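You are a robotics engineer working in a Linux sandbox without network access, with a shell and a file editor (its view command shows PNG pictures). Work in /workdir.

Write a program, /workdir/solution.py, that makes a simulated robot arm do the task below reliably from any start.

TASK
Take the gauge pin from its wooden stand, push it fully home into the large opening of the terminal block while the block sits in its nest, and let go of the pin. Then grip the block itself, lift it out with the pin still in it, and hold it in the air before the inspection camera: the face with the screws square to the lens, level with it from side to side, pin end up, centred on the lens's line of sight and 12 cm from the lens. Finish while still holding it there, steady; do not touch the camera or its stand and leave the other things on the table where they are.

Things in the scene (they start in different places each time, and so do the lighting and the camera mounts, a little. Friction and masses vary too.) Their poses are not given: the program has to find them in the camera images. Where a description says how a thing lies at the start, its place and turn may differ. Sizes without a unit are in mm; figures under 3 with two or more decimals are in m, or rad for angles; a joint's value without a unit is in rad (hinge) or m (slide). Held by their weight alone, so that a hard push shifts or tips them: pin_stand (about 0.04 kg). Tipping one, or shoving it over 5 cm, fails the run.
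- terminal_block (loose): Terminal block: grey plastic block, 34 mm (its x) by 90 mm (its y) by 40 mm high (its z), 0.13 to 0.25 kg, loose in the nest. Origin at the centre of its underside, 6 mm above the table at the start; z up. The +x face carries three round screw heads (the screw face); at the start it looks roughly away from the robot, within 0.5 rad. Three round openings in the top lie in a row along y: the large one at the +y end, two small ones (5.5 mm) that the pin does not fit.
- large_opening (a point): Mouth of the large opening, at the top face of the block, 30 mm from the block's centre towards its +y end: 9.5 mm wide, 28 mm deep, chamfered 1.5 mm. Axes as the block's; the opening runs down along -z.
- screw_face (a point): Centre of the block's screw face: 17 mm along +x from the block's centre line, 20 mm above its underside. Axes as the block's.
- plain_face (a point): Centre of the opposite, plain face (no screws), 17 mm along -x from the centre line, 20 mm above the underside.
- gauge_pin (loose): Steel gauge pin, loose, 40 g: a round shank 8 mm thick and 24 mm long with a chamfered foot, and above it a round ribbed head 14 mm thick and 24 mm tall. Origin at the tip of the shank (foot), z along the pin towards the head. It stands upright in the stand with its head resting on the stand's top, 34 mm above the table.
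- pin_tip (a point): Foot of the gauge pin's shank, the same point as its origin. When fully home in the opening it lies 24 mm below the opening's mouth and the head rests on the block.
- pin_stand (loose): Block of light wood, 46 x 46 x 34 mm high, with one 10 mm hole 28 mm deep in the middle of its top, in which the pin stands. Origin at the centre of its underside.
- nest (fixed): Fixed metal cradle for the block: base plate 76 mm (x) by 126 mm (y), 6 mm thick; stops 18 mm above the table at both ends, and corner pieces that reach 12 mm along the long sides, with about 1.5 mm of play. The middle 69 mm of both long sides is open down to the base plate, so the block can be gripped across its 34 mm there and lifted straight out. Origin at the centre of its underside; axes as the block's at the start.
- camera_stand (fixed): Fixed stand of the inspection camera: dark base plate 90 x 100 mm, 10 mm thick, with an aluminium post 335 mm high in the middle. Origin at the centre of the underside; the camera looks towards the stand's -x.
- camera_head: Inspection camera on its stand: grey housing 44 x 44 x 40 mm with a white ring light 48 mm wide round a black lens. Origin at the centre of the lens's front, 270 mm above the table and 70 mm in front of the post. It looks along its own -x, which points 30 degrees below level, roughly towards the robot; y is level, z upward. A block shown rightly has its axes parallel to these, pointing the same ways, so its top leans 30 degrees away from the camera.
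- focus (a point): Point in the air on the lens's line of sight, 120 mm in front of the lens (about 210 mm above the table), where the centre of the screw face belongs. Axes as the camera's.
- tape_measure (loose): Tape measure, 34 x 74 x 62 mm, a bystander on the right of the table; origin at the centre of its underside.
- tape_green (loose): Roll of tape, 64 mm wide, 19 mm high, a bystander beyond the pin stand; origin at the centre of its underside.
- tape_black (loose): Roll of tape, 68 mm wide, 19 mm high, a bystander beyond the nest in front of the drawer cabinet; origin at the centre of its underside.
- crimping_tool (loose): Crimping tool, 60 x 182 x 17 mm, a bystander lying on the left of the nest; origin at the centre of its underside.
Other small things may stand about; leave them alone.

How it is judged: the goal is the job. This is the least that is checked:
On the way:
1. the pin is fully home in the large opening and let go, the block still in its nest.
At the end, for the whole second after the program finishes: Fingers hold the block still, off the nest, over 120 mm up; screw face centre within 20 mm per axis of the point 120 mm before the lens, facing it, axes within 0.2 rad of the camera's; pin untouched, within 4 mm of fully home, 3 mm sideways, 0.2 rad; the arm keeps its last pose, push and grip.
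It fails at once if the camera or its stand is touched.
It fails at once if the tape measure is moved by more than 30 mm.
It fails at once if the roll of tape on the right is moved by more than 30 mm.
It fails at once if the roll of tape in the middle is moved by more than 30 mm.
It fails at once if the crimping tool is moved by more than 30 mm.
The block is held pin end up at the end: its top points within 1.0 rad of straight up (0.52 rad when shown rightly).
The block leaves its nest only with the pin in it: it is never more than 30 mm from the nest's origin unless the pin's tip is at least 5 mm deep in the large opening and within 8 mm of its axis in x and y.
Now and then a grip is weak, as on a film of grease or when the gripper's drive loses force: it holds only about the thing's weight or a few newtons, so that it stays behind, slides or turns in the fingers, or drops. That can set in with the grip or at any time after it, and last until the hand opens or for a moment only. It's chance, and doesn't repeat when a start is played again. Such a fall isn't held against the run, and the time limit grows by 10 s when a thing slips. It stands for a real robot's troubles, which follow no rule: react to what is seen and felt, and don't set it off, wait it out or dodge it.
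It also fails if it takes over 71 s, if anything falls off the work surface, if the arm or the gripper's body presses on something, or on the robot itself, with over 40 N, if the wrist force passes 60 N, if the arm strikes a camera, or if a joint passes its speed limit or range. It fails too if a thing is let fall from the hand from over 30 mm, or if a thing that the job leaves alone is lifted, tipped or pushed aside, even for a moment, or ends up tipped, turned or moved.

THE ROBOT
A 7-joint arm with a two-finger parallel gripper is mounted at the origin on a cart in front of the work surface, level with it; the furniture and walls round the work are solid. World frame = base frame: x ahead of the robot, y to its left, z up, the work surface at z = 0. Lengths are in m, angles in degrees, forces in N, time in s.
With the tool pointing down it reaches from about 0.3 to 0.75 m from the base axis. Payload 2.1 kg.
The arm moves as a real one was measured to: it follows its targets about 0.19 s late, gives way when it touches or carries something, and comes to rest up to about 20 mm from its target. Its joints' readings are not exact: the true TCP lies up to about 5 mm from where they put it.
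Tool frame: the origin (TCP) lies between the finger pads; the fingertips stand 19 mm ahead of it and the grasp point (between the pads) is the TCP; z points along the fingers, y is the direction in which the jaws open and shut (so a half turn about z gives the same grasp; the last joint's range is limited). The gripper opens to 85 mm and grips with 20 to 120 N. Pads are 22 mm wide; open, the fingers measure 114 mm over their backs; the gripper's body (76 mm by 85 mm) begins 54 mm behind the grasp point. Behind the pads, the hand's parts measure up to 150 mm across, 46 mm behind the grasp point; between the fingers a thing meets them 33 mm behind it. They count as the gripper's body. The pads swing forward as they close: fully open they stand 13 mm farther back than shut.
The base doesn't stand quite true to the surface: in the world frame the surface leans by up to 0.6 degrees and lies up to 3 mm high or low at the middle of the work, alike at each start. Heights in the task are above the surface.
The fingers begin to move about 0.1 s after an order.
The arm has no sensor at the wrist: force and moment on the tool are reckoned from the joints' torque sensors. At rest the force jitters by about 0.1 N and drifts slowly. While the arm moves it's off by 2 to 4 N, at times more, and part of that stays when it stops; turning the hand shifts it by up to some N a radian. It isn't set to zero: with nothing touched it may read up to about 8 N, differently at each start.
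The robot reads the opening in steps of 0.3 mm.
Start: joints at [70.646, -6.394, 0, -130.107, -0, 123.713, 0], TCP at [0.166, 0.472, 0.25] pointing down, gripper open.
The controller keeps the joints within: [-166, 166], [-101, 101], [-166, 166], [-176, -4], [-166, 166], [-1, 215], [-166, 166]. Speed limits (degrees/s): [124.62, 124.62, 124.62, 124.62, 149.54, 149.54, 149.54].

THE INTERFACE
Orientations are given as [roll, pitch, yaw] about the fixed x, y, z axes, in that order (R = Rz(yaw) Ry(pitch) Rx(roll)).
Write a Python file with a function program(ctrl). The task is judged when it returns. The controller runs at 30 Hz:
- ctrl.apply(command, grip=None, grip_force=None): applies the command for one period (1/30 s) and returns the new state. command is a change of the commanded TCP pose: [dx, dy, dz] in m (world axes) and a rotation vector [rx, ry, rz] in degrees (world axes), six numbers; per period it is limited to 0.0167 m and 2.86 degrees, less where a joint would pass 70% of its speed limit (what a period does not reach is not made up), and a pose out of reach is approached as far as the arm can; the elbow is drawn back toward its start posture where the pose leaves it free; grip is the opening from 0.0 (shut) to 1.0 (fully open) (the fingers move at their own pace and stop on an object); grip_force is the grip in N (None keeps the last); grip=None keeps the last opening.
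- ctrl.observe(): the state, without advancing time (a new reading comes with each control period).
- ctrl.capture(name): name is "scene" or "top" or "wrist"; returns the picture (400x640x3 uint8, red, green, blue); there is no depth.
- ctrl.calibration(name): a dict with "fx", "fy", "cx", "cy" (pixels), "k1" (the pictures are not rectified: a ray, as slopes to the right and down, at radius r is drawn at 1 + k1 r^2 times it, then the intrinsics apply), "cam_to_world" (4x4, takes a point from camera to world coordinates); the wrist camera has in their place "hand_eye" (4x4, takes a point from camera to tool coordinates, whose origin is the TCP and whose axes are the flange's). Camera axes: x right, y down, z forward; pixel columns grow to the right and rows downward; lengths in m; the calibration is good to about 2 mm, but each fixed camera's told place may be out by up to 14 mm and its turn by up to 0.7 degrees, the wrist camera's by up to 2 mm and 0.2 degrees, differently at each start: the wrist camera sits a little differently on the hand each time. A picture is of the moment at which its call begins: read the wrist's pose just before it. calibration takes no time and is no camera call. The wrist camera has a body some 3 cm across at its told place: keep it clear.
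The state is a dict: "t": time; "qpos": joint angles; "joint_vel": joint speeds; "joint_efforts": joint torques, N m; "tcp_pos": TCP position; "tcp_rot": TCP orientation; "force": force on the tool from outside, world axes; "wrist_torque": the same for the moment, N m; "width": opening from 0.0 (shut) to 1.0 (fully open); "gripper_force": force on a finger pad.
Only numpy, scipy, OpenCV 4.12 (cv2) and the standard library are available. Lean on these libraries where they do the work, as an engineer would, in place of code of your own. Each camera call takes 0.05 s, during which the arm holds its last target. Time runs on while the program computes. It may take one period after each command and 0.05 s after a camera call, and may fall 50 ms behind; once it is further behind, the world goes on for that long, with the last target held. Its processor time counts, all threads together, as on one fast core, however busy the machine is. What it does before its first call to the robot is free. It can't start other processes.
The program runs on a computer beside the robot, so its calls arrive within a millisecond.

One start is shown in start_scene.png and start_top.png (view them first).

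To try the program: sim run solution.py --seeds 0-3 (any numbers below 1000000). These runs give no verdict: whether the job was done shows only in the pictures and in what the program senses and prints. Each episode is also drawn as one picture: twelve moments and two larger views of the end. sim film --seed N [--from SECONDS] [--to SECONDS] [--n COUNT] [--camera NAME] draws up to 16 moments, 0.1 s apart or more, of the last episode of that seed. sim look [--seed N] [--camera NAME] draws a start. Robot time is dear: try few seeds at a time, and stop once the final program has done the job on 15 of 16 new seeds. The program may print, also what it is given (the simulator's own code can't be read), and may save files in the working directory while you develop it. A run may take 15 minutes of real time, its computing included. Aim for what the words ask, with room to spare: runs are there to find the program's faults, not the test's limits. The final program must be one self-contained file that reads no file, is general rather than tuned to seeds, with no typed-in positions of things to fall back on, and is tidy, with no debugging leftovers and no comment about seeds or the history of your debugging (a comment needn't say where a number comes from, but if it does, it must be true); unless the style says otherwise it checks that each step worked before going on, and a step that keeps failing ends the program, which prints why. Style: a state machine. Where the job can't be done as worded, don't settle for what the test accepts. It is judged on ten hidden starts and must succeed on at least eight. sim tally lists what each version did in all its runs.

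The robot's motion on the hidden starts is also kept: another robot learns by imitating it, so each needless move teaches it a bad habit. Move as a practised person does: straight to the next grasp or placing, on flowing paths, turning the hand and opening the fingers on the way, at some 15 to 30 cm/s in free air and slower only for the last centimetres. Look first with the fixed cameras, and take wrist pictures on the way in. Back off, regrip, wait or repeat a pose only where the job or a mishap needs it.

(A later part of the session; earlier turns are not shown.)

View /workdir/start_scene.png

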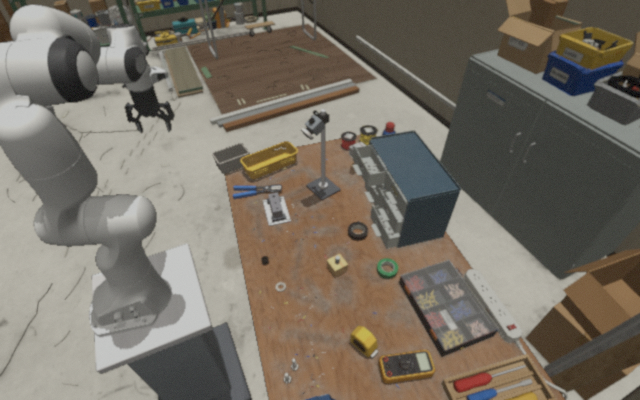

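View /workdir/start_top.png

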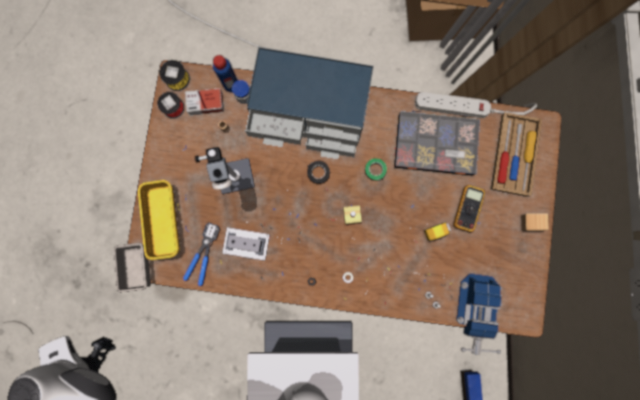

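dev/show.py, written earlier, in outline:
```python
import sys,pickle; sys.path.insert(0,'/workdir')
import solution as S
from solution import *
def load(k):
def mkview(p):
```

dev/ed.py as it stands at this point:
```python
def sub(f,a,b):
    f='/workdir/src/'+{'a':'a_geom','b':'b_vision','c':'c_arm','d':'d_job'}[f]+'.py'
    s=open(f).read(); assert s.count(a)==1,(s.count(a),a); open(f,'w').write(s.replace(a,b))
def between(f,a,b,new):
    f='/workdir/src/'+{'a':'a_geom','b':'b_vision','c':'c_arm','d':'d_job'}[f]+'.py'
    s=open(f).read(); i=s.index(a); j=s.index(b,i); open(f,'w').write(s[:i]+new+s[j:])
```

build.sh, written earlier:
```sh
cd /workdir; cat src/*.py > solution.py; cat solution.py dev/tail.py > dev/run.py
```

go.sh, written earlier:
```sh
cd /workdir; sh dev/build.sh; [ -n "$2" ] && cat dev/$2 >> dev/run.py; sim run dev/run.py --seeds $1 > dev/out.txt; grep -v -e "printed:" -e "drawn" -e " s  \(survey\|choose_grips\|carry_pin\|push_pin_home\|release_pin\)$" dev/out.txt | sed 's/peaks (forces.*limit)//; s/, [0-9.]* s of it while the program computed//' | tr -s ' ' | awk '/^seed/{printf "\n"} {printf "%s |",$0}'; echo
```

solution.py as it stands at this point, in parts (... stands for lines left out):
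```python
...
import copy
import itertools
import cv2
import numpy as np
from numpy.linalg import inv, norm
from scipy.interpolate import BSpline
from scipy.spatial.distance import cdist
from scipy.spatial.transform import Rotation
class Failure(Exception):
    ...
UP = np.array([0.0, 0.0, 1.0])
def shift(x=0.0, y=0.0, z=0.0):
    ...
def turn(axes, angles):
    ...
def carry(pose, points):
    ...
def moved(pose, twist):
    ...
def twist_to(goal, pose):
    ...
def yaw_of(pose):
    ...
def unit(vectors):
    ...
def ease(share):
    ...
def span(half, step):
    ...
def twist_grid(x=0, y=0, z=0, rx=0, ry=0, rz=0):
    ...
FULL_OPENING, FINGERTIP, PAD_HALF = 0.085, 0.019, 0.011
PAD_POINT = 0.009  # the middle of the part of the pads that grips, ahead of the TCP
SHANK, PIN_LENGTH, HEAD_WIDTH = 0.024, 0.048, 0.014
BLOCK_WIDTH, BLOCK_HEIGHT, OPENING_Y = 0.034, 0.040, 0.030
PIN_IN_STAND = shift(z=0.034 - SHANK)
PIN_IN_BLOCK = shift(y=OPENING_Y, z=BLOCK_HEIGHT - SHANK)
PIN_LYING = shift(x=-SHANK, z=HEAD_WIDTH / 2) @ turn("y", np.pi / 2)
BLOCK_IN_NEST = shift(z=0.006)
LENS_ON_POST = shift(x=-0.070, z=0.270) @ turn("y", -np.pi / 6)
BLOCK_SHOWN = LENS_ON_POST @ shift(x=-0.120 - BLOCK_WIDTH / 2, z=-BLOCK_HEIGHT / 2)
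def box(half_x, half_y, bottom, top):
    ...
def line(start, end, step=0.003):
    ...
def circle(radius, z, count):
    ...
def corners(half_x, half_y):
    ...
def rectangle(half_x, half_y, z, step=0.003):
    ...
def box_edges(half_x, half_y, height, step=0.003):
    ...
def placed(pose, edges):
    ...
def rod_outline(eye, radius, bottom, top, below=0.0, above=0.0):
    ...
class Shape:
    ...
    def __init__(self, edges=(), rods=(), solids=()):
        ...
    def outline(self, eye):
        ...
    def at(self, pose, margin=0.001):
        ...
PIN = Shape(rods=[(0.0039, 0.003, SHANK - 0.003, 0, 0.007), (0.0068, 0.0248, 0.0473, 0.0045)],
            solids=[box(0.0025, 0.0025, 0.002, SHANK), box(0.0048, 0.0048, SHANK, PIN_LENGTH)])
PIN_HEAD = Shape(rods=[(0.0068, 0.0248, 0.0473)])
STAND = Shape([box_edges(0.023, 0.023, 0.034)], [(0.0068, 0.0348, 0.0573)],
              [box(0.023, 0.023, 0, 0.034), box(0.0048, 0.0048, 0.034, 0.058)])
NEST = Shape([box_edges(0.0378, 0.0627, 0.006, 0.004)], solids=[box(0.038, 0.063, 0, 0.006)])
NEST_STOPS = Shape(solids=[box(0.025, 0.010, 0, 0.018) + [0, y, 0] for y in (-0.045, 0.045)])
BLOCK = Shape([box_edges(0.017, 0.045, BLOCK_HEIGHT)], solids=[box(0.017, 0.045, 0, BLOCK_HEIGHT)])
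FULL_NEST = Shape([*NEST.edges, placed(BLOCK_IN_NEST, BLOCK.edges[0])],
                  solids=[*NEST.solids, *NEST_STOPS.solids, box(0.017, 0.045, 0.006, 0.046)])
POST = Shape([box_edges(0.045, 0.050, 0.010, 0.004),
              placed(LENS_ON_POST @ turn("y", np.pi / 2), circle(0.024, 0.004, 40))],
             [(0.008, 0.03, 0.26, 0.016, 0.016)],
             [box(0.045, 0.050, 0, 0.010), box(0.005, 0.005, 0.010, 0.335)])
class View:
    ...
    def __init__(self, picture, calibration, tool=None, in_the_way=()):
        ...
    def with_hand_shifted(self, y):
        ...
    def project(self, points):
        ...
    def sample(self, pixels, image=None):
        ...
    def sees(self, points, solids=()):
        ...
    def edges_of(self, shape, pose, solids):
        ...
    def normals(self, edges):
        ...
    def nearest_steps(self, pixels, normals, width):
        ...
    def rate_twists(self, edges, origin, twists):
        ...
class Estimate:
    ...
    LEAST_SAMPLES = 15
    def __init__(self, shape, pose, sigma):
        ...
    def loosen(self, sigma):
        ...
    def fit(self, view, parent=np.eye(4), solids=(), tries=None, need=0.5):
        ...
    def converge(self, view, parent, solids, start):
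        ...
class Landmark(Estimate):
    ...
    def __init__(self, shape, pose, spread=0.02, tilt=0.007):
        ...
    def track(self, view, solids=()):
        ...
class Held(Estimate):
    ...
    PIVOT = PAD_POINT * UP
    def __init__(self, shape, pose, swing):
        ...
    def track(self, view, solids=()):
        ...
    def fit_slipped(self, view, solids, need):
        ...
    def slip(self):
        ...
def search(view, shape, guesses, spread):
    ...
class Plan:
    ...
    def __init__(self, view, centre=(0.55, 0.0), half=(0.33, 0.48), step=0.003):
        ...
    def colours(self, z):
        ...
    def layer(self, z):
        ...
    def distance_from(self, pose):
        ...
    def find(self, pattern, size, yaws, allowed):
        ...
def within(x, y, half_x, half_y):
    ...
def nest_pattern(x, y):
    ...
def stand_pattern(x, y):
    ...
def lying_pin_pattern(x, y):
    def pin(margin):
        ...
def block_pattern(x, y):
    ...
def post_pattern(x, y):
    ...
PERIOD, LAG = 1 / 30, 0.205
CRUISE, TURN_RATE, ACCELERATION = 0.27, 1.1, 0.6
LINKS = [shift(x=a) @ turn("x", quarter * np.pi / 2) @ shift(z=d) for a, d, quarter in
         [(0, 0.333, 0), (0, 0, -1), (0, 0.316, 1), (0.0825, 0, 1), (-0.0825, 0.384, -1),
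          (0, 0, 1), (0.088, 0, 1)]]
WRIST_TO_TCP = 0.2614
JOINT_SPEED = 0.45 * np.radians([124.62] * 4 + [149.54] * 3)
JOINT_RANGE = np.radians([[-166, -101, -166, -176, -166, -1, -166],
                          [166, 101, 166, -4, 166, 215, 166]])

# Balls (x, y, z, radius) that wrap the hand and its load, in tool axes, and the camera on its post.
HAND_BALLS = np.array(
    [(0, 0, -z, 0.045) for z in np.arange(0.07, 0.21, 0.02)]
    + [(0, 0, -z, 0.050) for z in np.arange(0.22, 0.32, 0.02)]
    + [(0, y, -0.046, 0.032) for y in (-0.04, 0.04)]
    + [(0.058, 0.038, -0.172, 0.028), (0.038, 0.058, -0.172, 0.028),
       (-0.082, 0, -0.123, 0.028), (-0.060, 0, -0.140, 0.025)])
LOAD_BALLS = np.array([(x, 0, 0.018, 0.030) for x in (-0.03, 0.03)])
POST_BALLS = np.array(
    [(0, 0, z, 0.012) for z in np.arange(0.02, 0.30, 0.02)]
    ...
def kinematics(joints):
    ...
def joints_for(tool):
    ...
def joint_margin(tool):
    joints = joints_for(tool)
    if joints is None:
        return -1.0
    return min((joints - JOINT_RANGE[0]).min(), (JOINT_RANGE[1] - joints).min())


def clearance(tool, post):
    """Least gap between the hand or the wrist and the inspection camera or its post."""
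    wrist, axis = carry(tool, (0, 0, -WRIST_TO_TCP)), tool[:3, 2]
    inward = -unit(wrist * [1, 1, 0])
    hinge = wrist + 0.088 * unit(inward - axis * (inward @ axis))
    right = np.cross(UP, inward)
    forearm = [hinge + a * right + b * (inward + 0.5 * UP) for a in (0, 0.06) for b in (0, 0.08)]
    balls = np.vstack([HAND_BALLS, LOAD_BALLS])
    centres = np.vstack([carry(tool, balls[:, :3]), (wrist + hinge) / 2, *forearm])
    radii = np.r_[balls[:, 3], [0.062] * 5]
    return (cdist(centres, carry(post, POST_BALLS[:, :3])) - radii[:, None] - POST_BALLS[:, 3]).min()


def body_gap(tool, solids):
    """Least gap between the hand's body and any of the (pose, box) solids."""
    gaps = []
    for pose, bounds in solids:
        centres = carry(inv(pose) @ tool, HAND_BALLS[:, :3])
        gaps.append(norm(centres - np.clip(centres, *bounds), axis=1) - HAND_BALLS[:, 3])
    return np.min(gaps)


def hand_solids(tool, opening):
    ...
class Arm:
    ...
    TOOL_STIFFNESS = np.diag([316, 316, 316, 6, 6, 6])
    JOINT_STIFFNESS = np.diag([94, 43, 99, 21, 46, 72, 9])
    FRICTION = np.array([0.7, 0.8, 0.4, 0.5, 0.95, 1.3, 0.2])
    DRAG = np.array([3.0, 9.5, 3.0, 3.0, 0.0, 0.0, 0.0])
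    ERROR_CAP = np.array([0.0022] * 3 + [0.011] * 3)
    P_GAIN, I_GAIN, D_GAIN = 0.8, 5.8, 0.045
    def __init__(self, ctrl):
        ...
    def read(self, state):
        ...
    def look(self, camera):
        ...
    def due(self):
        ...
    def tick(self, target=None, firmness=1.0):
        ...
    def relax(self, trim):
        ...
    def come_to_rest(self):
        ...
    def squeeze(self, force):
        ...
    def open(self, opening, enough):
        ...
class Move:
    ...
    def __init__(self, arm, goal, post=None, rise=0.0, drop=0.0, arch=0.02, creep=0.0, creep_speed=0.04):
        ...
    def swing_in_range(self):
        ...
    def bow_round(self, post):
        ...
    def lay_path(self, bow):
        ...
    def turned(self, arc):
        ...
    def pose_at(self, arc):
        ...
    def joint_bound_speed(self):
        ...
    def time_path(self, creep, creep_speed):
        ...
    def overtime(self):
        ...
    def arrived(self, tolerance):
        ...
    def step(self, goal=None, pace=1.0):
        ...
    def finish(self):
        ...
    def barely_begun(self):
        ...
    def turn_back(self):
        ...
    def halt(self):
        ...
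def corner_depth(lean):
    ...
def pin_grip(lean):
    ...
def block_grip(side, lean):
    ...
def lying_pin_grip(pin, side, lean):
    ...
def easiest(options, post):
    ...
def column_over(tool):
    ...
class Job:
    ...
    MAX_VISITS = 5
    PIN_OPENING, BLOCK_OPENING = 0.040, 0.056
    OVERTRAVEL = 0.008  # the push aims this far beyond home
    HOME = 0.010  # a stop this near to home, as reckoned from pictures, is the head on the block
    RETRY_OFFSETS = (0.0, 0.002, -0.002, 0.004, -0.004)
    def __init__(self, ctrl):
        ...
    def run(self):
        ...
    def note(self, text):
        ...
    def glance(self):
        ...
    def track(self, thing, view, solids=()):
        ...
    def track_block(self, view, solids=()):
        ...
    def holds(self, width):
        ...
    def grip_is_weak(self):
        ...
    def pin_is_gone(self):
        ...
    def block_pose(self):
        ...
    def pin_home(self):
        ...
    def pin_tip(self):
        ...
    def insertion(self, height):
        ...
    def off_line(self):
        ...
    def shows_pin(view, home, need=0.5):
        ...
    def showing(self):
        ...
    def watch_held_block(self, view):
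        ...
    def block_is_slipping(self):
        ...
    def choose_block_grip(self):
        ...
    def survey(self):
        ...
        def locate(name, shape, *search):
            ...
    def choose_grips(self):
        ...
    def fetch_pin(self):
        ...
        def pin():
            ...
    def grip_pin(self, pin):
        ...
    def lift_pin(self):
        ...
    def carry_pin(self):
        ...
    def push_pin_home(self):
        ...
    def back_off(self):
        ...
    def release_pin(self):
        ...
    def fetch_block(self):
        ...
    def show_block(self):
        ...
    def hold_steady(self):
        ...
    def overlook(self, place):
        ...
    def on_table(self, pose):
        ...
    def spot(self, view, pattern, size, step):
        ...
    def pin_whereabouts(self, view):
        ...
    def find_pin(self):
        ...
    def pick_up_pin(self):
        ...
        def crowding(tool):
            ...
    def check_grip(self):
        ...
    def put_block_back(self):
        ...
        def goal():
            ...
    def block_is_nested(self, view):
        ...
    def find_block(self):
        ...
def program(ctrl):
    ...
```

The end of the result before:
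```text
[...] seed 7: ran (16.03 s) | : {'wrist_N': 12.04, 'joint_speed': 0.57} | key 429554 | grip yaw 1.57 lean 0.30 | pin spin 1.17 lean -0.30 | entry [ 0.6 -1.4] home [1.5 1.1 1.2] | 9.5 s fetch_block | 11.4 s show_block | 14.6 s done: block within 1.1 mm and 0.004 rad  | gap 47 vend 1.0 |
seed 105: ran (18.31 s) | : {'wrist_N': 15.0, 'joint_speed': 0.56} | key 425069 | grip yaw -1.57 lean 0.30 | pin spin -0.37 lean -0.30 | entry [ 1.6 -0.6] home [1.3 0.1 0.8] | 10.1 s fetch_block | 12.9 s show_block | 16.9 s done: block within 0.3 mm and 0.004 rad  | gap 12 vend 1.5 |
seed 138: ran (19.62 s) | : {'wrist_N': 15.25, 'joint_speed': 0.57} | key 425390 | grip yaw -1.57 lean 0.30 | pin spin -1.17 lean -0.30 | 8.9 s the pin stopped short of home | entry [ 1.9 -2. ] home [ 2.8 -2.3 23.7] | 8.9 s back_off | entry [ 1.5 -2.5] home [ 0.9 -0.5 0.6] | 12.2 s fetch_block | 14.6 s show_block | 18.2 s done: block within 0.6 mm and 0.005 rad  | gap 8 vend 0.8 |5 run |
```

```bash
cd /workdir/dev && cat lat.py ticks.py; python3 ticks.py 425390 6.8 12.2 2
```

```bash
cd /workdir/dev && sh go.sh 4,5,8,9 inj.py
```

```text
from show import *
for key in sys.argv[1:]:
    R=load(key);T=[k for k in R['ticks']];N=[f for f in R['fits'] if f['name'] in('NEST','FULL_NEST') and f['ok']][-1]['pose']
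    I=[i for i,k in enumerate(T) if k['w']<.02 and norm((k['pose']-N)[:2,3])<.06 and k['pose'][2,3]<.122]
    if not I: continue
    T=T[I[0]:I[0]+42:3];ref=T[-1]['target']
    print(key,'z  ',np.array([k['pose'][2,3]*1e3 for k in T]))
    for a in (0,1): print('   tgt',np.array([(k['target']-ref)[a,3]*1e3 for k in T]),'\n   err',np.array([k['err'][a]*1e3 for k in T]))
from show import *
R=load(sys.argv[1]); a,b,n=map(float,sys.argv[2:5]); T=R['ticks']
for i in range(1,len(T),int(n)):
    k=T[i]
    if a<=k['t']<=b: print('%.2f'%k['t'],desc(k['pose']),'v%3.0f'%(1e3*norm((k['pose']-T[i-1]['pose'])[:3,3])/(k['t']-T[i-1]['t'])),'e',k['err']*1e3,'trim',k['trim'][:3]*1e3,'f',k['f'],'w%.1f pf%.0f'%(k['w']*1e3,k['pf']))
6.85 [475.9 -45.3 128.5 179.9 -17.7 -40.8] v280 e [ -0.4  -1.5   0.5   1.5  -4.7 -10.4] trim [ 3.1 -3.6  1.5] f [ 1.2 -1.2 -4. ] w11.1 pf59
6.92 [481.9 -30.5 127.7 179.9 -17.6 -40.8] v229 e [ -0.1  -1.3   1.8   0.2  -5.4 -12. ] trim [ 3.1 -3.6  1.5] f [-0.4 -2.5 -4.1] w11.1 pf59
6.98 [488.3 -16.1 127.4 179.9 -17.6 -40.9] v242 e [ 0.8  1.2  3.  -0.1 -7.5 -9.6] trim [ 3.1 -3.6  1.5] f [-1.2 -4.3 -3.8] w11.1 pf59
7.05 [496.   -0.  128.  179.9 -17.7 -41. ] v277 e [ 0.7  2.7  3.5  0.7 -8.7 -6.6] trim [ 3.1 -3.5  1.6] f [-1.  -4.6 -3.1] w11.1 pf59
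7.17 [ 509.8   31.4  129.7 -180.   -17.9  -40.9] v287 e [-1.4  1.   2.8  0.9 -6.7 -7.3] trim [ 3.1 -3.5  1.6] f [-0.1 -2.6 -2.6] w11.1 pf59
7.23 [ 515.8   47.3  130.1 -179.8  -17.9  -40.9] v247 e [-1.3  0.5  2.8 -0.2 -5.8 -9.1] trim [ 3.1 -3.5  1.7] f [-1.4 -3.2 -3.2] w11.1 pf59
7.30 [ 522.    62.6  130.6 -179.8  -17.9  -41.2] v253 e [-0.7  2.   3.3 -0.6 -5.3 -4.6] trim [ 3.1 -3.5  1.7] f [-1.9 -3.7 -3.7] w11.1 pf59
7.37 [ 529.2   79.   131.7 -179.8  -18.   -41.3] v274 e [-0.9  3.1  3.5  0.4 -4.7  0.2] trim [ 3.1 -3.4  1.8] f [-2.2 -3.8 -4.9] w11.1 pf59
7.48 [ 541.9  109.4  133.2 -179.6  -18.   -41.1] v271 e [-2.6  2.2  3.1  1.1 -2.6 -1.3] trim [ 3.  -3.3  1.8] f [-0.3 -1.7 -4.8] w11.1 pf59
7.55 [ 547.3  124.2  132.9 -179.6  -18.   -40.9] v228 e [-2.4  2.1  3.2  0.2 -2.1 -4. ] trim [ 2.9 -3.3  1.9] f [-0.9 -3.3 -3.9] w11.1 pf59
7.62 [ 552.3  137.7  131.9 -179.7  -18.   -40.8] v212 e [-1.5  1.6  3.5  1.3 -3.2 -4.8] trim [ 2.8 -3.2  2.1] f [-1.2 -3.8 -4.9] w11.1 pf59
7.68 [ 556.9  150.2  130.5 -179.7  -18.   -40.8] v198 e [-0.6  0.8  3.8  2.5 -4.6 -4.6] trim [ 2.7 -3.1  2.3] f [ 0.2 -3.3 -4. ] w11.1 pf59
7.80 [ 564.   167.8  127.3 -179.5  -17.9  -40.8] v141 e [-0.2 -1.9  3.9  0.7 -4.5 -4.7] trim [ 2.7 -3.2  2.5] f [ 0.1 -3.1 -4.2] w11.1 pf59
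7.87 [ 567.   174.1  125.1 -179.5  -17.9  -40.9] v101 e [ 0.  -1.9  3.8 -0.6 -4.9 -4.6] trim [ 2.7 -3.5  2.9] f [-0.9 -3.8 -3.6] w11.1 pf59
7.93 [ 570.   178.4  122.5 -179.5  -17.9  -40.9] v 86 e [-0.  -0.9  3.5 -0.9 -4.8 -3.1] trim [ 2.7 -3.7  3.3] f [-0.7 -4.3 -3. ] w11.1 pf59
8.00 [ 572.1  181.2  119.3 -179.5  -18.   -40.9] v 67 e [-0.1  0.7  3.4 -0.8 -3.1 -1.5] trim [ 2.7 -3.7  3.8] f [-0.8 -4.6 -2.2] w11.1 pf59
8.12 [ 572.9  183.8  113.1 -179.7  -18.1  -40.9] v 54 e [ 0.8  2.2  2.5  2.8 -3.3  0.9] trim [ 2.8 -3.2  4.3] f [-0.2 -4.8 -2.5] w11.1 pf59
8.18 [ 572.9  184.9  110.  -179.7  -18.1  -40.9] v 48 e [ 1.2  1.5  1.6  3.6 -3.9  1.1] trim [ 3.1 -2.7  4.8] f [-0.8 -4.1 -2.8] w11.1 pf59
8.25 [ 573.4  185.4  106.9 -179.6  -18.1  -40.9] v 47 e [ 1.2  0.5  1.   2.6 -2.4  0.5] trim [ 3.5 -2.5  5.1] f [-1.1 -3.3 -2.8] w11.1 pf59
8.32 [ 573.9  184.9  103.8 -179.6  -18.1  -40.9] v 47 e [ 0.9  0.4  0.7  1.4 -0.5  0.3] trim [ 3.8 -2.4  5.4] f [-1.2 -3.2 -2.4] w11.1 pf59
8.38 [ 574.2  183.9  101.2 -179.7  -18.1  -40.9] v 40 e [ 0.8  1.1  0.8  1.  -0.3  0.9] trim [ 4.1 -2.1  5.6] f [-1.6 -2.9 -2.4] w11.1 pf59
8.45 [ 574.7  183.2   99.3 -179.7  -18.1  -40.9] v 29 e [ 0.6  2.   0.9  1.2 -0.6  1.7] trim [ 4.3 -1.6  5.8] f [-1.5 -2.7 -2.2] w11.1 pf59
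8.52 [ 575.5  183.2   97.9 -179.7  -18.1  -40.9] v 20 e [ 0.1  2.3  1.   1.1 -0.1  1.9] trim [ 4.3 -0.9  6.1] f [-2.9 -3.   1.9] w11.1 pf59
8.58 [ 576.5  183.7   98.1 -179.6  -18.2  -40.8] v 17 e [-0.7  2.  -0.7  1.3  2.   1.1] trim [ 4.2 -0.3  6.1] f [-1.9 -2.8 -0.4] w11.1 pf59
8.65 [ 576.8  184.4   97.9 -179.6  -18.4  -40.8] v 12 e [-1.4  1.3 -3.1  2.1  4.4 -0.1] trim [3.8 0.1 5.5] f [-1.9 -3.4  1.8] w11.1 pf59
8.72 [ 576.9  184.7   97.5 -179.6  -18.5  -40.8] v  5 e [-1.5  0.8 -5.   3.2  6.  -0.7] trim [3.4 0.4 4.7] f [-2.9 -3.7  5.2] w11.1 pf59
8.78 [ 577.3  184.7   97.3 -179.5  -18.6  -40.8] v  7 e [-1.7  0.7 -7.1  4.4  7.6 -0.6] trim [2.9 0.6 3.8] f [-3.5 -3.9  7.2] w11.1 pf60
8.85 [ 577.7  184.8   97.1 -179.5  -18.7  -40.8] v  6 e [-2.1  0.6 -9.3  4.7  9.8 -0.8] trim [2.4 0.8 2.8] f [-4.8 -3.7 10.4] w11.1 pf60
8.92 [ 578.1  184.9   97.  -179.4  -18.8  -40.8] v  7 e [ -2.5   0.6 -11.5   5.   11.5  -1.3] trim [1.7 0.9 1.7] f [-4.5 -3.7 11.9] w11.1 pf60
8.98 [ 578.3  185.    96.8 -179.4  -18.8  -40.7] v  5 e [-0.1 -0.1  0.1  0.2  0.7 -0.4] trim [ 4.3 -1.3  6. ] f [-4.9 -3.9 13.5] w11.1 pf60
9.05 [ 579.   185.1   97.3 -179.3  -18.9  -40.7] v 16 e [-0.5 -0.2  0.   0.7  2.3 -1.3] trim [ 4.2 -1.3  6. ] f [-3.3 -2.7  4.7] w11.1 pf59
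9.12 [ 579.5  185.4   98.6 -179.2  -19.   -40.8] v 23 e [-1.2 -0.4 -0.9  1.3  4.6 -1.6] trim [ 4.  -1.4  5.9] f [-1.8 -2.9 -3.1] w11.1 pf59
9.18 [ 579.8  185.5  100.8 -179.1  -19.   -41. ] v 35 e [-1.6 -0.6 -1.4 -0.8  6.1  1.1] trim [ 3.5 -1.5  5.4] f [-1.6 -2.9 -3.6] w11.1 pf59
9.25 [ 579.9  185.   103.4 -179.1  -18.9  -41.1] v 41 e [-1.8 -0.4 -0.6 -2.   6.1  3.8] trim [ 2.9 -1.7  5.1] f [-0.8 -3.1 -3.4] w11.1 pf59
9.32 [ 579.9  184.5  105.8 -179.2  -18.9  -41. ] v 34 e [-1.9  0.2  0.1 -1.2  5.2  3.8] trim [ 2.1 -1.7  5.1] f [-0.4 -3.  -2.8] w11.1 pf59
9.38 [ 580.1  184.7  107.5 -179.2  -18.9  -40.9] v 25 e [-2.   0.4  0.3 -0.6  4.5  2.5] trim [ 1.4 -1.5  5.2] f [-0.7 -2.9 -3.1] w11.1 pf59
9.50 [ 580.1  185.6  108.6 -179.1  -18.8  -40.9] v 10 e [-2.1 -0.5 -1.3 -2.8  4.5  0.5] trim [ 0.6 -1.6  4.9] f [-0.4 -2.8 -3.4] w11.1 pf59
9.57 [ 579.7  185.7  108.3 -179.2  -18.8  -40.8] v 10 e [-1.9 -0.8 -1.2 -2.8  3.9 -0.1] trim [-0.1 -1.8  4.5] f [-0.6 -2.8 -3.6] w11.1 pf59
9.63 [ 579.3  185.5  107.8 -179.2  -18.8  -40.9] v 12 e [-1.4 -0.7 -0.9 -2.1  3.  -0.1] trim [-0.6 -2.1  4.2] f [-0.2 -3.1 -3. ] w11.1 pf59
9.70 [ 578.8  185.2  106.5 -179.3  -18.7  -41. ] v 24 e [-1.  -0.3 -0.2 -2.2  1.6  1.7] trim [-0.9 -2.2  4. ] f [-0.1 -3.3 -2.9] w11.1 pf59
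9.77 [ 578.1  184.8  104.7 -179.5  -18.6  -41.1] v 31 e [-0.4  0.7 -0.1 -2.  -0.4  1.4] trim [-1.1 -2.   4. ] f [ 0.4 -3.7 -3.1] w11.1 pf59
9.83 [ 577.4  184.8  102.8 -179.7  -18.6  -41.1] v 30 e [ 0.3  1.5  0.3 -0.8 -2.4 -0.6] trim [-1.1 -1.5  4.1] f [-0.2 -2.8 -2.9] w11.1 pf59
9.90 [ 576.6  185.3  101.2 -179.8  -18.6  -41.2] v 26 e [ 1.1  1.7  0.5  0.7 -3.4 -1.2] trim [-0.7 -0.9  4.2] f [-0.8 -2.8 -2.2] w11.1 pf59
9.97 [ 575.9  186.1  100.2 -179.8  -18.6  -41.2] v 20 e [ 1.8  1.4  0.7  1.5 -3.7 -0.6] trim [-0.1 -0.3  4.5] f [-0.6 -3.3 -3. ] w11.1 pf59
10.03 [ 575.5  186.9   99.9 -179.9  -18.6  -41.2] v 12 e [ 2.3  0.7  0.7  2.  -4.  -1.8] trim [0.7 0.  4.8] f [-0.6 -3.3 -3.3] w11.1 pf59
10.10 [ 575.7  187.4  100.2 -179.8  -18.7  -41.2] v 10 e [ 2.4  0.1  0.4  2.2 -3.6 -2.9] trim [1.6 0.1 5. ] f [-0.4 -2.9 -3.4] w11.1 pf59
10.17 [ 576.4  187.4  100.7 -179.8  -18.7  -41.2] v 13 e [ 2.  -0.1 -0.1  2.1 -2.4 -2.9] trim [2.4 0.1 5. ] f [-0.6 -2.7 -3.5] w11.1 pf59
10.23 [ 577.   187.   101.  -179.7  -18.7  -41.4] v 12 e [ 1.3  0.2 -0.5  1.9 -1.1 -1.5] trim [2.9 0.1 4.8] f [-0.6 -2.3 -3.4] w11.1 pf59
10.30 [ 577.4  186.5  100.7 -179.8  -18.8  -41.5] v 12 e [ 0.7  0.7 -0.8  1.9 -0.6  0.4] trim [3.2 0.3 4.6] f [-1.  -2.4 -3.5] w11.1 pf59
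10.37 [ 577.6  186.3   99.6 -179.8  -18.7  -41.5] v 19 e [ 0.4  1.1 -0.9  2.2 -0.8  1.9] trim [3.3 0.7 4.3] f [-0.7 -2.5 -3. ] w11.1 pf59
10.43 [ 577.6  186.6   97.9 -179.7  -18.7  -41.6] v 29 e [ 0.3  1.1 -0.6  1.7 -0.9  2.5] trim [3.4 1.  4.1] f [-0.3 -2.1 -2.5] w11.1 pf59
10.50 [ 577.4  187.1   95.8 -179.7  -18.6  -41.5] v 34 e [ 0.3  0.6 -0.2  0.9 -0.9  2. ] trim [3.5 1.3 4. ] f [-0.9 -2.3 -1.5] w11.1 pf59
10.57 [ 576.8  187.5   93.6 -179.8  -18.5  -41.5] v 34 e [ 0.6  0.2  0.3  1.  -1.8  1.4] trim [3.7 1.4 4. ] f [-0.5 -2.8 -1.6] w11.1 pf59
10.63 [ 576.7  187.8   91.6 -179.8  -18.5  -41.4] v 28 e [ 0.9 -0.1  0.7  1.4 -2.5  0.7] trim [4.  1.3 4.2] f [-0.7 -3.1 -1.9] w11.1 pf59
10.70 [ 576.8  187.7   89.9 -179.8  -18.5  -41.4] v 25 e [ 0.8 -0.2  0.9  1.3 -2.   0.1] trim [4.2 1.3 4.5] f [-1.4 -2.9 -1.9] w11.1 pf59
10.77 [ 576.9  187.3   88.4 -179.8  -18.4  -41.5] v 23 e [ 0.5  0.1  0.9  1.3 -1.6  0.4] trim [4.4 1.3 4.8] f [-1.3 -2.8 -1.8] w11.1 pf59
10.83 [ 576.9  187.2   87.  -179.8  -18.4  -41.5] v 21 e [ 0.4  0.4  0.6  0.9 -1.1  1.2] trim [4.6 1.4 5. ] f [-1.1 -3.1 -1.7] w11.1 pf59
10.90 [ 576.9  187.4   85.6 -179.8  -18.3  -41.5] v 20 e [ 0.3  0.3  0.4  0.3 -0.7  1.5] trim [4.6 1.5 5.2] f [-1.  -3.3 -1.7] w11.1 pf59
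10.97 [ 576.8  187.5   84.2 -179.8  -18.3  -41.5] v 21 e [ 0.2  0.2  0.1  0.2 -0.2  1.3] trim [4.7 1.6 5.2] f [-1.  -3.4 -1.9] w11.1 pf59
11.03 [ 576.8  187.6   82.8 -179.8  -18.3  -41.5] v 21 e [ 0.2  0.1 -0.2  0.3  0.2  1. ] trim [4.8 1.6 5.2] f [-0.7 -3.3 -2. ] w11.1 pf59
11.10 [ 576.7  187.6   81.5 -179.8  -18.2  -41.5] v 19 e [ 0.1  0.1 -0.4  0.3  0.6  0.9] trim [4.8 1.7 5. ] f [-0.5 -3.2 -1.6] w11.1 pf59
11.17 [ 576.7  187.6   80.3 -179.8  -18.2  -41.5] v 17 e [ 0.1  0.1 -0.3  0.   0.8  1. ] trim [4.9 1.7 4.9] f [-0.4 -3.  -1.6] w11.1 pf59
11.23 [ 576.7  187.7   79.3 -179.8  -18.2  -41.6] v 16 e [ 0.   0.  -0.1 -0.2  0.8  1.2] trim [4.9 1.7 4.9] f [-0.7 -3.  -1.9] w11.1 pf59
11.30 [ 576.7  187.7   78.3 -179.8  -18.2  -41.6] v 14 e [-0.   0.   0.  -0.3  0.9  1.4] trim [4.9 1.7 4.9] f [-0.5 -3.2 -2.2] w11.1 pf59
11.37 [ 576.6  187.8   77.5 -179.8  -18.2  -41.6] v 12 e [-0.1 -0.  -0.  -0.2  0.9  1.7] trim [4.9 1.7 4.9] f [-0.2 -3.5 -2.4] w11.1 pf59
11.43 [ 576.6  187.9   76.7 -179.8  -18.2  -41.6] v 12 e [-0.1 -0.1 -0.1 -0.3  1.   1.9] trim [4.8 1.7 4.8] f [-0.3 -3.3 -2.5] w11.1 pf59
11.50 [ 576.5  188.    75.8 -179.8  -18.1  -41.6] v 13 e [-0.1 -0.2 -0.2 -0.3  1.1  1.9] trim [4.8 1.6 4.8] f [-0.1 -3.  -2.7] w11.1 pf59
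11.57 [ 576.5  188.    74.9 -179.8  -18.1  -41.6] v 13 e [-0.1 -0.2 -0.3 -0.4  1.1  1.5] trim [4.8 1.5 4.7] f [-0.1 -3.3 -2.7] w11.1 pf59
11.63 [ 576.7  188.    74.3 -179.8  -18.1  -41.5] v  7 e [-0.1 -0.2 -0.2 -0.5  0.9  0.9] trim [4.7 1.4 4.6] f [-1.6 -3.5 -0.1] w11.1 pf59
11.70 [ 576.7  187.9   74.4 -179.8  -18.1  -41.5] v  1 e [-0.4 -0.1 -1.1 -0.   1.5  0.5] trim [4.6 1.4 4.3] f [-1.4 -3.4 -1. ] w11.1 pf59
11.77 [ 576.7  187.9   74.3 -179.8  -18.2  -41.5] v  1 e [-0.4 -0.1 -2.   0.4  1.5  0.5] trim [4.4 1.3 3.6] f [-1.6 -3.6  0.2] w11.1 pf59
11.83 [ 576.7  187.9   74.3 -179.8  -18.2  -41.5] v  1 e [-0.5 -0.1 -2.8  0.8  1.8  0.7] trim [4.2 1.3 2.8] f [-2.4 -3.6  1.7] w11.1 pf59
11.90 [ 576.7  187.9   74.2 -179.8  -18.2  -41.6] v  1 e [-0.6 -0.1 -3.7  1.3  2.2  0.9] trim [4.  1.3 1.9] f [-3.  -4.   3.1] w11.1 pf59
11.97 [ 576.7  187.9   74.2 -179.8  -18.2  -41.6] v  1 e [0. 0. 0. 0. 0. 0.] trim [4.7 1.5 4.6] f [-3.8 -4.2  4.8] w11.1 pf59
12.03 [ 576.8  187.9   74.2 -179.8  -18.3  -41.6] v  4 e [-0.   0.   0.   0.2  0.3  0.5] trim [4.7 1.5 4.6] f [-3.9 -4.   3.3] w11.1 pf59
12.10 [ 576.9  188.1   74.3 -179.8  -18.3  -41.7] v  4 e [-0.1 -0.  -0.1  0.3  0.7  1.4] trim [4.7 1.5 4.6] f [-0.8 -3.5 -3. ] w19.5 pf0
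12.17 [ 577.1  188.4   74.4 -179.7  -18.3  -41.6] v  6 e [-0.3 -0.3 -0.2 -0.4  1.3  1.2] trim [4.7 1.5 4.6] f [-0.9 -3.4 -2.6] w29.4 pf0
```

```text

seed 4: stopped at 9.32 s: the arm or the gripper's body pressed on something with over 40 N (arm wrist1 on camera_head_c2) (9.32 s) | : {'wrist_N': 9.72, 'joint_speed': 0.41} | key 434052 | grip yaw 1.57 lean -0.00 | pin spin 1.57 lean 0.00 | INJECT ('carry_pin', 0.85, 0.3, 19) | 7.5 s the pin slipped from the fingers | 7.7 s find_pin | 8.1 s pick_up_pin | gap 61 vend 122.5 |
seed 5: ran (36.62 s) | : {'wrist_N': 17.3, 'joint_speed': 0.67} | key 411121 | grip yaw 1.57 lean -0.00 | pin spin 1.57 lean 0.00 | 5.6 s the grip on the pin gave way | 5.9 s find_pin | grip yaw 1.57 lean -0.00 | pin spin 1.57 lean 0.00 | INJECT ('carry_pin', 0.3, 0.3, 19) | 8.1 s the pin slipped from the fingers | 8.4 s find_pin | 8.8 s pick_up_pin | 22.0 s the pin stopped short of home | entry [ 0.6 -1.1] home [ 4.4 4.2 11.5] | 22.0 s back_off | 26.2 s the pin stopped short of home | entry [2.3 3.7] home [ 5.9 4.8 11.3] | 26.2 s back_off | 30.4 s the pin stopped short of home | entry [5. 1.2] home [ 6.4 4.1 11.3] | 30.4 s back_off | 34.6 s the pin stopped short of home | entry [5.2 0.7] home [ 6.8 4.4 11.4] | 34.6 s back_off | gap 167 vend 17.4 | Stopped: step carry_pin keeps failing |
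seed 8: ran (20.04 s) | : {'wrist_N': 6.16, 'joint_speed': 0.55} | key 409814 | grip yaw 1.57 lean -0.00 | pin spin 1.57 lean -0.15 | entry [-0. -0.8] home [1. 0.4 1.1] | 8.8 s fetch_block | 10.3 s show_block | INJECT ('show_block', 0.72, 0.3, 40) | 11.2 s the grip on the block gave way | 11.4 s check_grip | 11.4 s find_block | 14.8 s fetch_block | 16.6 s the block is not where it was | 16.6 s find_block | gap 29 vend 21.5 | Stopped: the block fell and is not seen upright with the pin in it |
seed 9: ran (30.48 s) | : {'wrist_N': 32.83, 'joint_speed': 0.71} | key 413797 | grip yaw 1.57 lean -0.00 | pin spin 1.57 lean 0.00 | INJECT ('carry_pin', 0.6, 0.3, 19) | 6.8 s the pin slipped from the fingers | 7.1 s find_pin | 7.5 s pick_up_pin | 17.6 s the pin slipped from the fingers | entry [-0.1 -0.8] home [ 0.3 -0.2 -5.2] | 17.6 s find_pin | 20.7 s pick_up_pin | 28.4 s the way to the pin is blocked, or it has rolled on | 28.7 s find_pin | 28.8 s pick_up_pin | gap 193 vend 6.5 | Stopped: the pin lies where the hand cannot take it |4 run |
```

```bash
cd /workdir && sim film --seed 4 --from 7 --to 9.3 --n 8; cd dev; python3 ticks.py 434052 7.8 9.4 4; python3 - <<'E'
from show import *
R=load('434052'); print(desc(R['post']))
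for k in R['ticks'][-40::6]+R['ticks'][-1:]: print(np.degrees(k['q']).round(0), round(1e3*clearance(k['pose'],R['post'])))
E
```

```text
picture: /workdir/pics/part_1_4.png
7.82 [604.5  20.  128.1 179.4   0.   67.1] v 84 e [-0.3 -3.9  0.7  0.2 -1.  -4.8] trim [ 1.3 -3.3  2. ] f [-2.4  1.2 -3. ] w0.0 pf0
7.95 [604.6  19.8 128.  179.4   0.   66.9] v 33 e [-0.3 -4.6  1.1  0.2 -0.5 -2. ] trim [ 1.3 -3.3  2. ] f [-2.5  1.5 -2.6] w18.3 pf0
8.08 [604.7  15.  128.  179.4   0.   66.4] v 26 e [-0.5  0.3  1.1  0.2 -0.4  6.1] trim [ 1.3 -3.3  2. ] f [-2.5  1.3 -2.8] w38.0 pf0
8.58 [604.8  15.  128.  179.4   0.   66.4] v  1 e [-0.1  1.3  1.  -0.1 -0.4  7.8] trim [ 1.2 -2.7  2.5] f [-3.1  1.6 -3. ] w34.2 pf0
8.72 [611.1  15.  127.5 179.4   1.   67. ] v 81 e [-0.4  2.   1.   5.6 -1.9 -0.6] trim [ 1.2 -2.5  2.6] f [-5.2 -0.4 -2.1] w33.9 pf0
8.90 [632.5  21.  122.5 179.9   5.8  67. ] v133 e [ -0.9   1.1   3.7 -18.    0.1  -4.6] trim [ 1.  -1.9  3.2] f [-2.6 -1.   0.1] w33.9 pf0
9.03 [ 639.3   22.3  119.  -179.7   12.3   67.1] v 45 e [  1.   -0.3   6.7 -19.5  -2.1  -6.5] trim [ 0.9 -2.   3.9] f [-4.7 -1.3 -0.4] w33.9 pf0
9.22 [651.5  29.7 106.8 179.8  19.8  66.5] v135 e [ -3.   -4.8   2.5 -16.    5.2  -2.5] trim [ 0.9 -2.2  4.1] f [-3.8  1.9  2.2] w33.9 pf0
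[650.5 248.6  -0.    0.    0.   17. ]
[  -1.   20.   -3. -114.    1.  135.  -71.] 184
[   2.   20.   -2. -115.    0.  135.  -67.] 138
[   3.   20.   -1. -115.    0.  136.  -65.] 125
[   3.   20.   -1. -115.    0.  136.  -65.] 132
[   3.   20.   -1. -114.   -0.  135.  -65.] 131
[   6.   27.   -2. -104.   -7.  128.  -59.] 115
[ 12.  35.  -6. -92. -15. 117. -51.] 61
[ 14.  39.  -7. -88. -16. 114. -49.] 43
```

View /workdir/pics/part_1_4.png

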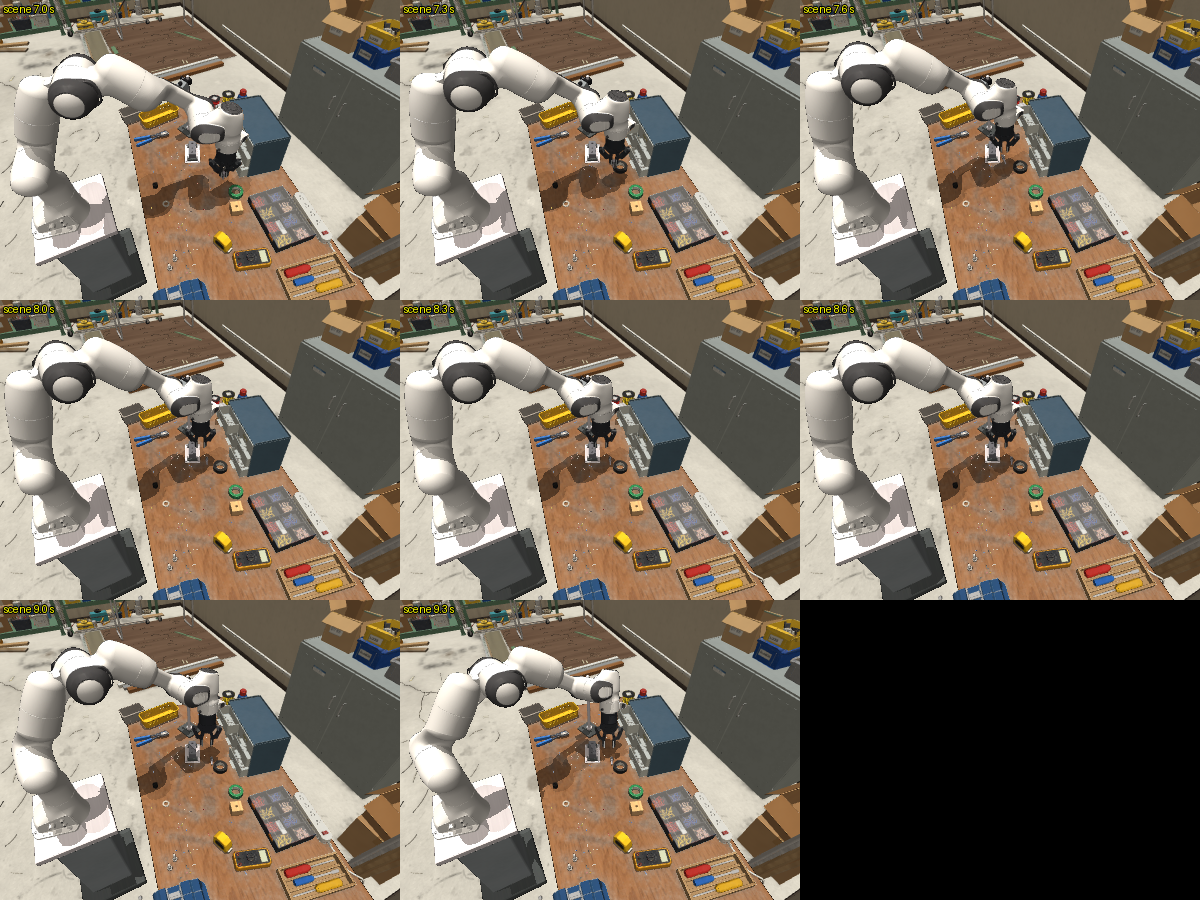

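```bash
cd /workdir && sim film --seed 4 --from 8.1 --to 9.3 --n 2 --camera top; sim film --help | head -20
```

```text
picture: /workdir/pics/part_2_4.png
usage: sim film [-h] [--seed SEED] [--from START] [--to STOP] [--n N]
                [--camera CAMERA]

options:
  -h, --help       show this help message and exit
  --seed SEED
  --from START
  --to STOP
  --n N
  --camera CAMERA
```

View /workdir/pics/part_2_4.png

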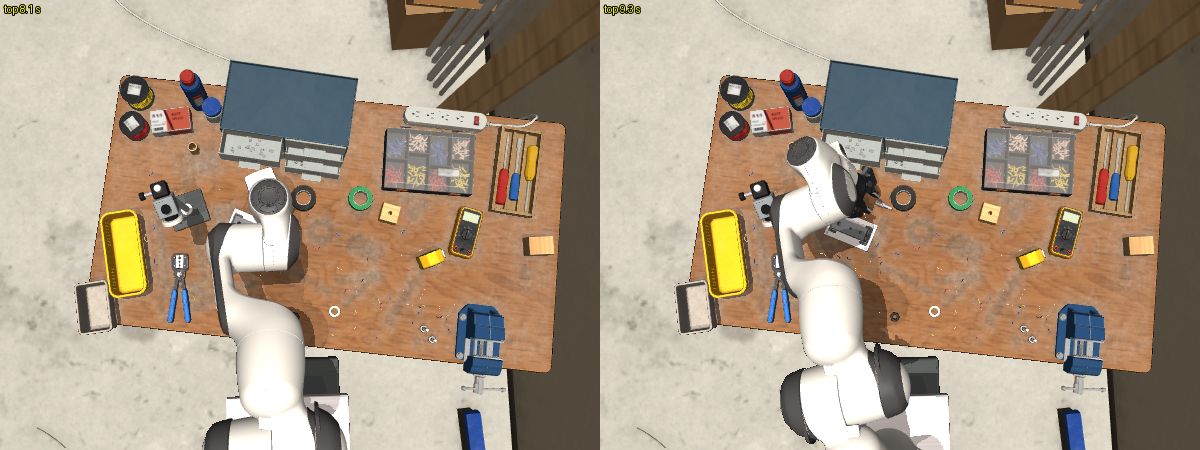

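```bash
cd /workdir/dev && cat > fore.py <<'E'
from show import *
import glob
def frames(q):
    pose,F=np.eye(4),[]
    for link,a in zip(LINKS,q):
        pose=pose@link@turn('z',a);F.append(pose)
    return F
B=np.array([(0,0,0,.055),(0,.04,0,.055),(0,.085,0,.055),(0,.09,-.06,.045),(0,.08,-.12,.045),(0,.05,-.18,.055)])
def true_gap(q,post):
    c=carry(frames(q)[4],B[:,:3]); return (cdist(c,carry(post,POST_BALLS[:,:3]))-B[:,3:]-POST_BALLS[:,3]).min()
def approx(tool):
    wrist,axis=carry(tool,(0,0,-WRIST_TO_TCP)),tool[:3,2]
    hinge=wrist
    for _ in range(2):
        reach=hinge-0.333*UP; d=norm(reach)
        slope=np.arccos(np.clip((d*d+.3928**2-.3266**2)/(2*d*.3928),-1,1))-np.arcsin(reach[2]/d)+0.2116
        along=np.cos(slope)*unit(hinge*[1,1,0])-np.sin(slope)*UP
        left=unit(np.cross(along,axis))
        hinge=wrist+0.088*np.cross(left,axis)
    P=np.eye(4);P[:3,:3]=np.c_[np.cross(left,along),left,along];P[:3,3]=hinge
    return P
if __name__=='__main__':
  for f in sorted(glob.glob('rec/??????.pkl')):
    R=pickle.load(open(f,'rb'));T=R['ticks'][::3]+R['ticks'][-1:]
    g=[true_gap(k['q'],R['post']) for k in T];i=np.argmin(g)
    e=[norm(carry(approx(k['pose']),B[:4,:3])-carry(frames(k['q'])[4],B[:4,:3]),axis=1).max() for k in T]
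    print(f[4:10],'forearm gap %.0f at t=%.1f'%(g[i]*1e3,T[i]['t']),'hand %.0f'%(1e3*min(clearance(k['pose'],R['post']) for k in T)),'approx err there %.0f max %.0f'%(e[i]*1e3,max(e)*1e3),np.degrees(T[i]['q']).round(0))
E
python3 fore.py
```

```text
396089 forearm gap 196 at t=9.2 hand 73 approx err there 4 max 37 [  -1.   16.   -4. -133.    2.  150. -101.]
400751 forearm gap 111 at t=9.6 hand 73 approx err there 3 max 34 [   3.   22.   -2. -123.    2.  145.  -97.]
402518 forearm gap 53 at t=11.4 hand 51 approx err there 2 max 21 [   7.   25.   -1. -122.    1.  147.   78.]
404071 forearm gap 62 at t=10.5 hand 36 approx err there 7 max 31 [   2.   18.    6. -137.   36.  157. -100.]
405484 forearm gap 100 at t=12.1 hand 52 approx err there 1 max 14 [   7.   31.    1. -112.   -1.  143.   92.]
407574 forearm gap 158 at t=8.2 hand 71 approx err there 3 max 35 [   3.    9.   -4. -143.   -2.  152.  -63.]
407689 forearm gap 120 at t=9.8 hand 44 approx err there 3 max 21 [   8.   16.    3. -132.   -2.  149.  100.]
407845 forearm gap 74 at t=4.6 hand 58 approx err there 24 max 25 [  10.   25.  -18. -121.   14.  145.  -92.]
408111 forearm gap 147 at t=8.5 hand 73 approx err there 3 max 34 [   2.   23.   -2. -120.    2.  144.  -75.]
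408376 forearm gap 212 at t=9.1 hand 72 approx err there 1 max 33 [   7.   12.   -2. -140.    1.  153.  -59.]
409814 forearm gap 59 at t=8.4 hand 29 approx err there 1 max 41 [   6.   19.   -1. -126.   15.  143. -115.]
411121 forearm gap 216 at t=16.8 hand 166 approx err there 0 max 88 [ -21.    0.   12. -147.    6.  140.   31.]
413797 forearm gap 227 at t=20.6 hand 192 approx err there 0 max 59 [  -7.   -0.    3. -138.    1.  138.  -37.]
413899 forearm gap 42 at t=10.8 hand 8 approx err there 8 max 17 [  -8.   19.    8. -132.   25.  146.   56.]
414237 forearm gap 171 at t=11.5 hand 71 approx err there 0 max 38 [   4.   10.    0. -147.   -0.  157. -109.]
414758 forearm gap 108 at t=12.2 hand 33 approx err there 11 max 16 [   5.   15.    9. -140.   14.  157.   90.]
415391 forearm gap 119 at t=12.4 hand 34 approx err there 89 max 111 [ 116.  -29. -118. -149.    1.  164.  -90.]
419460 forearm gap 66 at t=10.1 hand 49 approx err there 4 max 21 [   0.   27.    3. -113.   10.  136.   54.]
420286 forearm gap 59 at t=10.0 hand 47 approx err there 2 max 45 [   1.   20.    1. -132.   16.  152.  -97.]
423367 forearm gap 78 at t=9.1 hand 64 approx err there 2 max 28 [   7.   27.   -2. -115.    1.  143.  -76.]
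423694 forearm gap 119 at t=8.4 hand 71 approx err there 5 max 27 [  10.   25.   -4. -117.    2.  143.  -63.]
425069 forearm gap 47 at t=12.3 hand 11 approx err there 6 max 34 [   1.   22.    4. -128.   31.  147.   68.]
425390 forearm gap 46 at t=14.7 hand 10 approx err there 9 max 64 [   4.   33.    7. -109.   18.  135.   61.]
425436 forearm gap 109 at t=10.6 hand 52 approx err there 3 max 29 [   7.   26.   -2. -121.    1.  148. -107.]
425454 forearm gap 57 at t=11.4 hand 42 approx err there 3 max 51 [  13.   30.   -2. -114.    1.  144.  -61.]
429554 forearm gap 107 at t=11.5 hand 47 approx err there 22 max 28 [  -2.   26.   14. -124.   22.  156.  -84.]
430251 forearm gap 91 at t=9.5 hand 61 approx err there 1 max 38 [  10.   25.   -1. -118.   -0.  143. -107.]
434052 forearm gap -6 at t=9.3 hand 43 approx err there 9 max 28 [ 14.  39.  -7. -88. -16. 114. -49.]
434397 forearm gap 102 at t=10.5 hand 40 approx err there 1 max 39 [   4.   13.    0. -143.   18.  153. -112.]
437985 forearm gap 189 at t=8.6 hand 161 approx err there 3 max 29 [   2.   15.   -3. -135.    2.  150.  -99.]
440414 forearm gap 179 at t=10.7 hand 72 approx err there 4 max 32 [   7.   19.    4. -128.   -3.  147.  -50.]
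440819 forearm gap 107 at t=12.3 hand 40 approx err there 2 max 18 [  14.   30.    1. -112.   -1.  143.  103.]
```

```bash
cd /workdir/dev && python3 - <<'E'
from ed import *
between('c','def clearance(tool, post):','def body_gap','''def forearm_pose(tool):
    """The forearm with the elbow upright: origin in the wrist's hinge, y along the hinge, z away from the elbow."""
    wrist, axis = carry(tool, (0, 0, -WRIST_TO_TCP)), tool[:3, 2]
    outward = unit(wrist * [1, 1, 0])
    from_shoulder = wrist - 0.088 * outward - 0.333 * UP
    reach, upper, lower = norm(from_shoulder), np.hypot(0.316, 0.0825), np.hypot(0.384, 0.0825)
    slope = (np.arccos(min((reach ** 2 + lower ** 2 - upper ** 2) / (2 * reach * lower), 1))
             + np.arcsin(0.0825 / lower) - np.arcsin(from_shoulder[2] / reach))
    along = np.cos(slope) * outward - np.sin(slope) * UP
    left = unit(np.cross(along, axis))
    under, to_hinge = np.cross(left, [along, axis])
    return np.vstack([np.c_[under, left, along, wrist + 0.088 * to_hinge], [0, 0, 0, 1]])


def clearance(tool, post):
    """Least gap between the hand or the forearm and the inspection camera or its post."""
    gaps, camera = [], carry(post, POST_BALLS[:, :3])
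    for pose, balls in ((tool, HAND_BALLS), (tool, LOAD_BALLS), (forearm_pose(tool), FOREARM_BALLS)):
        gaps.append((cdist(carry(pose, balls[:, :3]), camera) - balls[:, 3:] - POST_BALLS[:, 3]).min())
    return min(gaps)


''')
sub('c','''# Balls (x, y, z, radius) that wrap the hand and its load, in tool axes, and the camera on its post.
''','''# Balls (x, y, z, radius) that wrap the forearm, the hand, its load, and the camera on its post.
FOREARM_BALLS = np.array([(0, y, 0, 0.055) for y in (0, 0.04, 0.085)]
                         + [(0, 0.085, -z, 0.045) for z in (0.06, 0.12)])
''')
E
sh build.sh; python3 - <<'E'
from fore import *
import time
for key in '434052 413899 425069 425390 414758 404071 409814'.split():
    R=load(key);T=R['ticks'];t=time.time();g=[clearance(k['pose'],R['post']) for k in T];t=(time.time()-t)/len(T);i=np.argmin(g)
    P=T[i]['pose'];cam=carry(R['post'],POST_BALLS[:,:3]);D=cdist(carry(P,HAND_BALLS[:,:3]),cam)-HAND_BALLS[:,3:]-POST_BALLS[:,3];a,b=np.unravel_index(D.argmin(),D.shape)
    print(key,'%.0f'%(g[i]*1e3),'t%.1f'%T[i]['t'],desc(P),HAND_BALLS[a]*1e3,POST_BALLS[b]*1e3,'%.0f'%(D.min()*1e3),'%.0fus'%(t*1e6))
E
```

```text
434052 2 t9.3 [653.5  28.9  98.9 179.9  22.5  66.4] [   0.    0. -280.   50.] [  0.   0. 315.  26.] 60 130us
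413899 8 t9.9 [ 504.5   47.9   76.3 -179.5    3.6  -66.6] [   0.    0. -220.   50.] [-74.2  -5.6 287.3   9. ] 8 116us
425069 11 t11.1 [ 536.5  103.8   77.9 -179.5   -1.2  -52.3] [   0.    0. -220.   50.] [-74.2  -5.6 287.3   9. ] 11 117us
425390 8 t13.0 [587.1 165.4  83.2 179.8  -0.6 -53.4] [   0.    0. -220.   50.] [-74.2  -5.6 287.3   9. ] 8 113us
414758 33 t8.8 [ 472.8  149.8  120.7  179.9    8.2 -113.2] [ -82.    0. -123.   28.] [-65.7  18.  272.5   9. ] 33 111us
404071 36 t11.3 [507.4  91.3  82.1 177.8 -15.9  78.1] [  58.   38. -172.   28.] [-65.7 -18.  272.5   9. ] 36 113us
409814 29 t14.3 [509.2  53.8 121.4 175.    7.9 106.7] [  38.   58. -172.   28.] [-71.  -14.6 281.7   9. ] 29 118us
```

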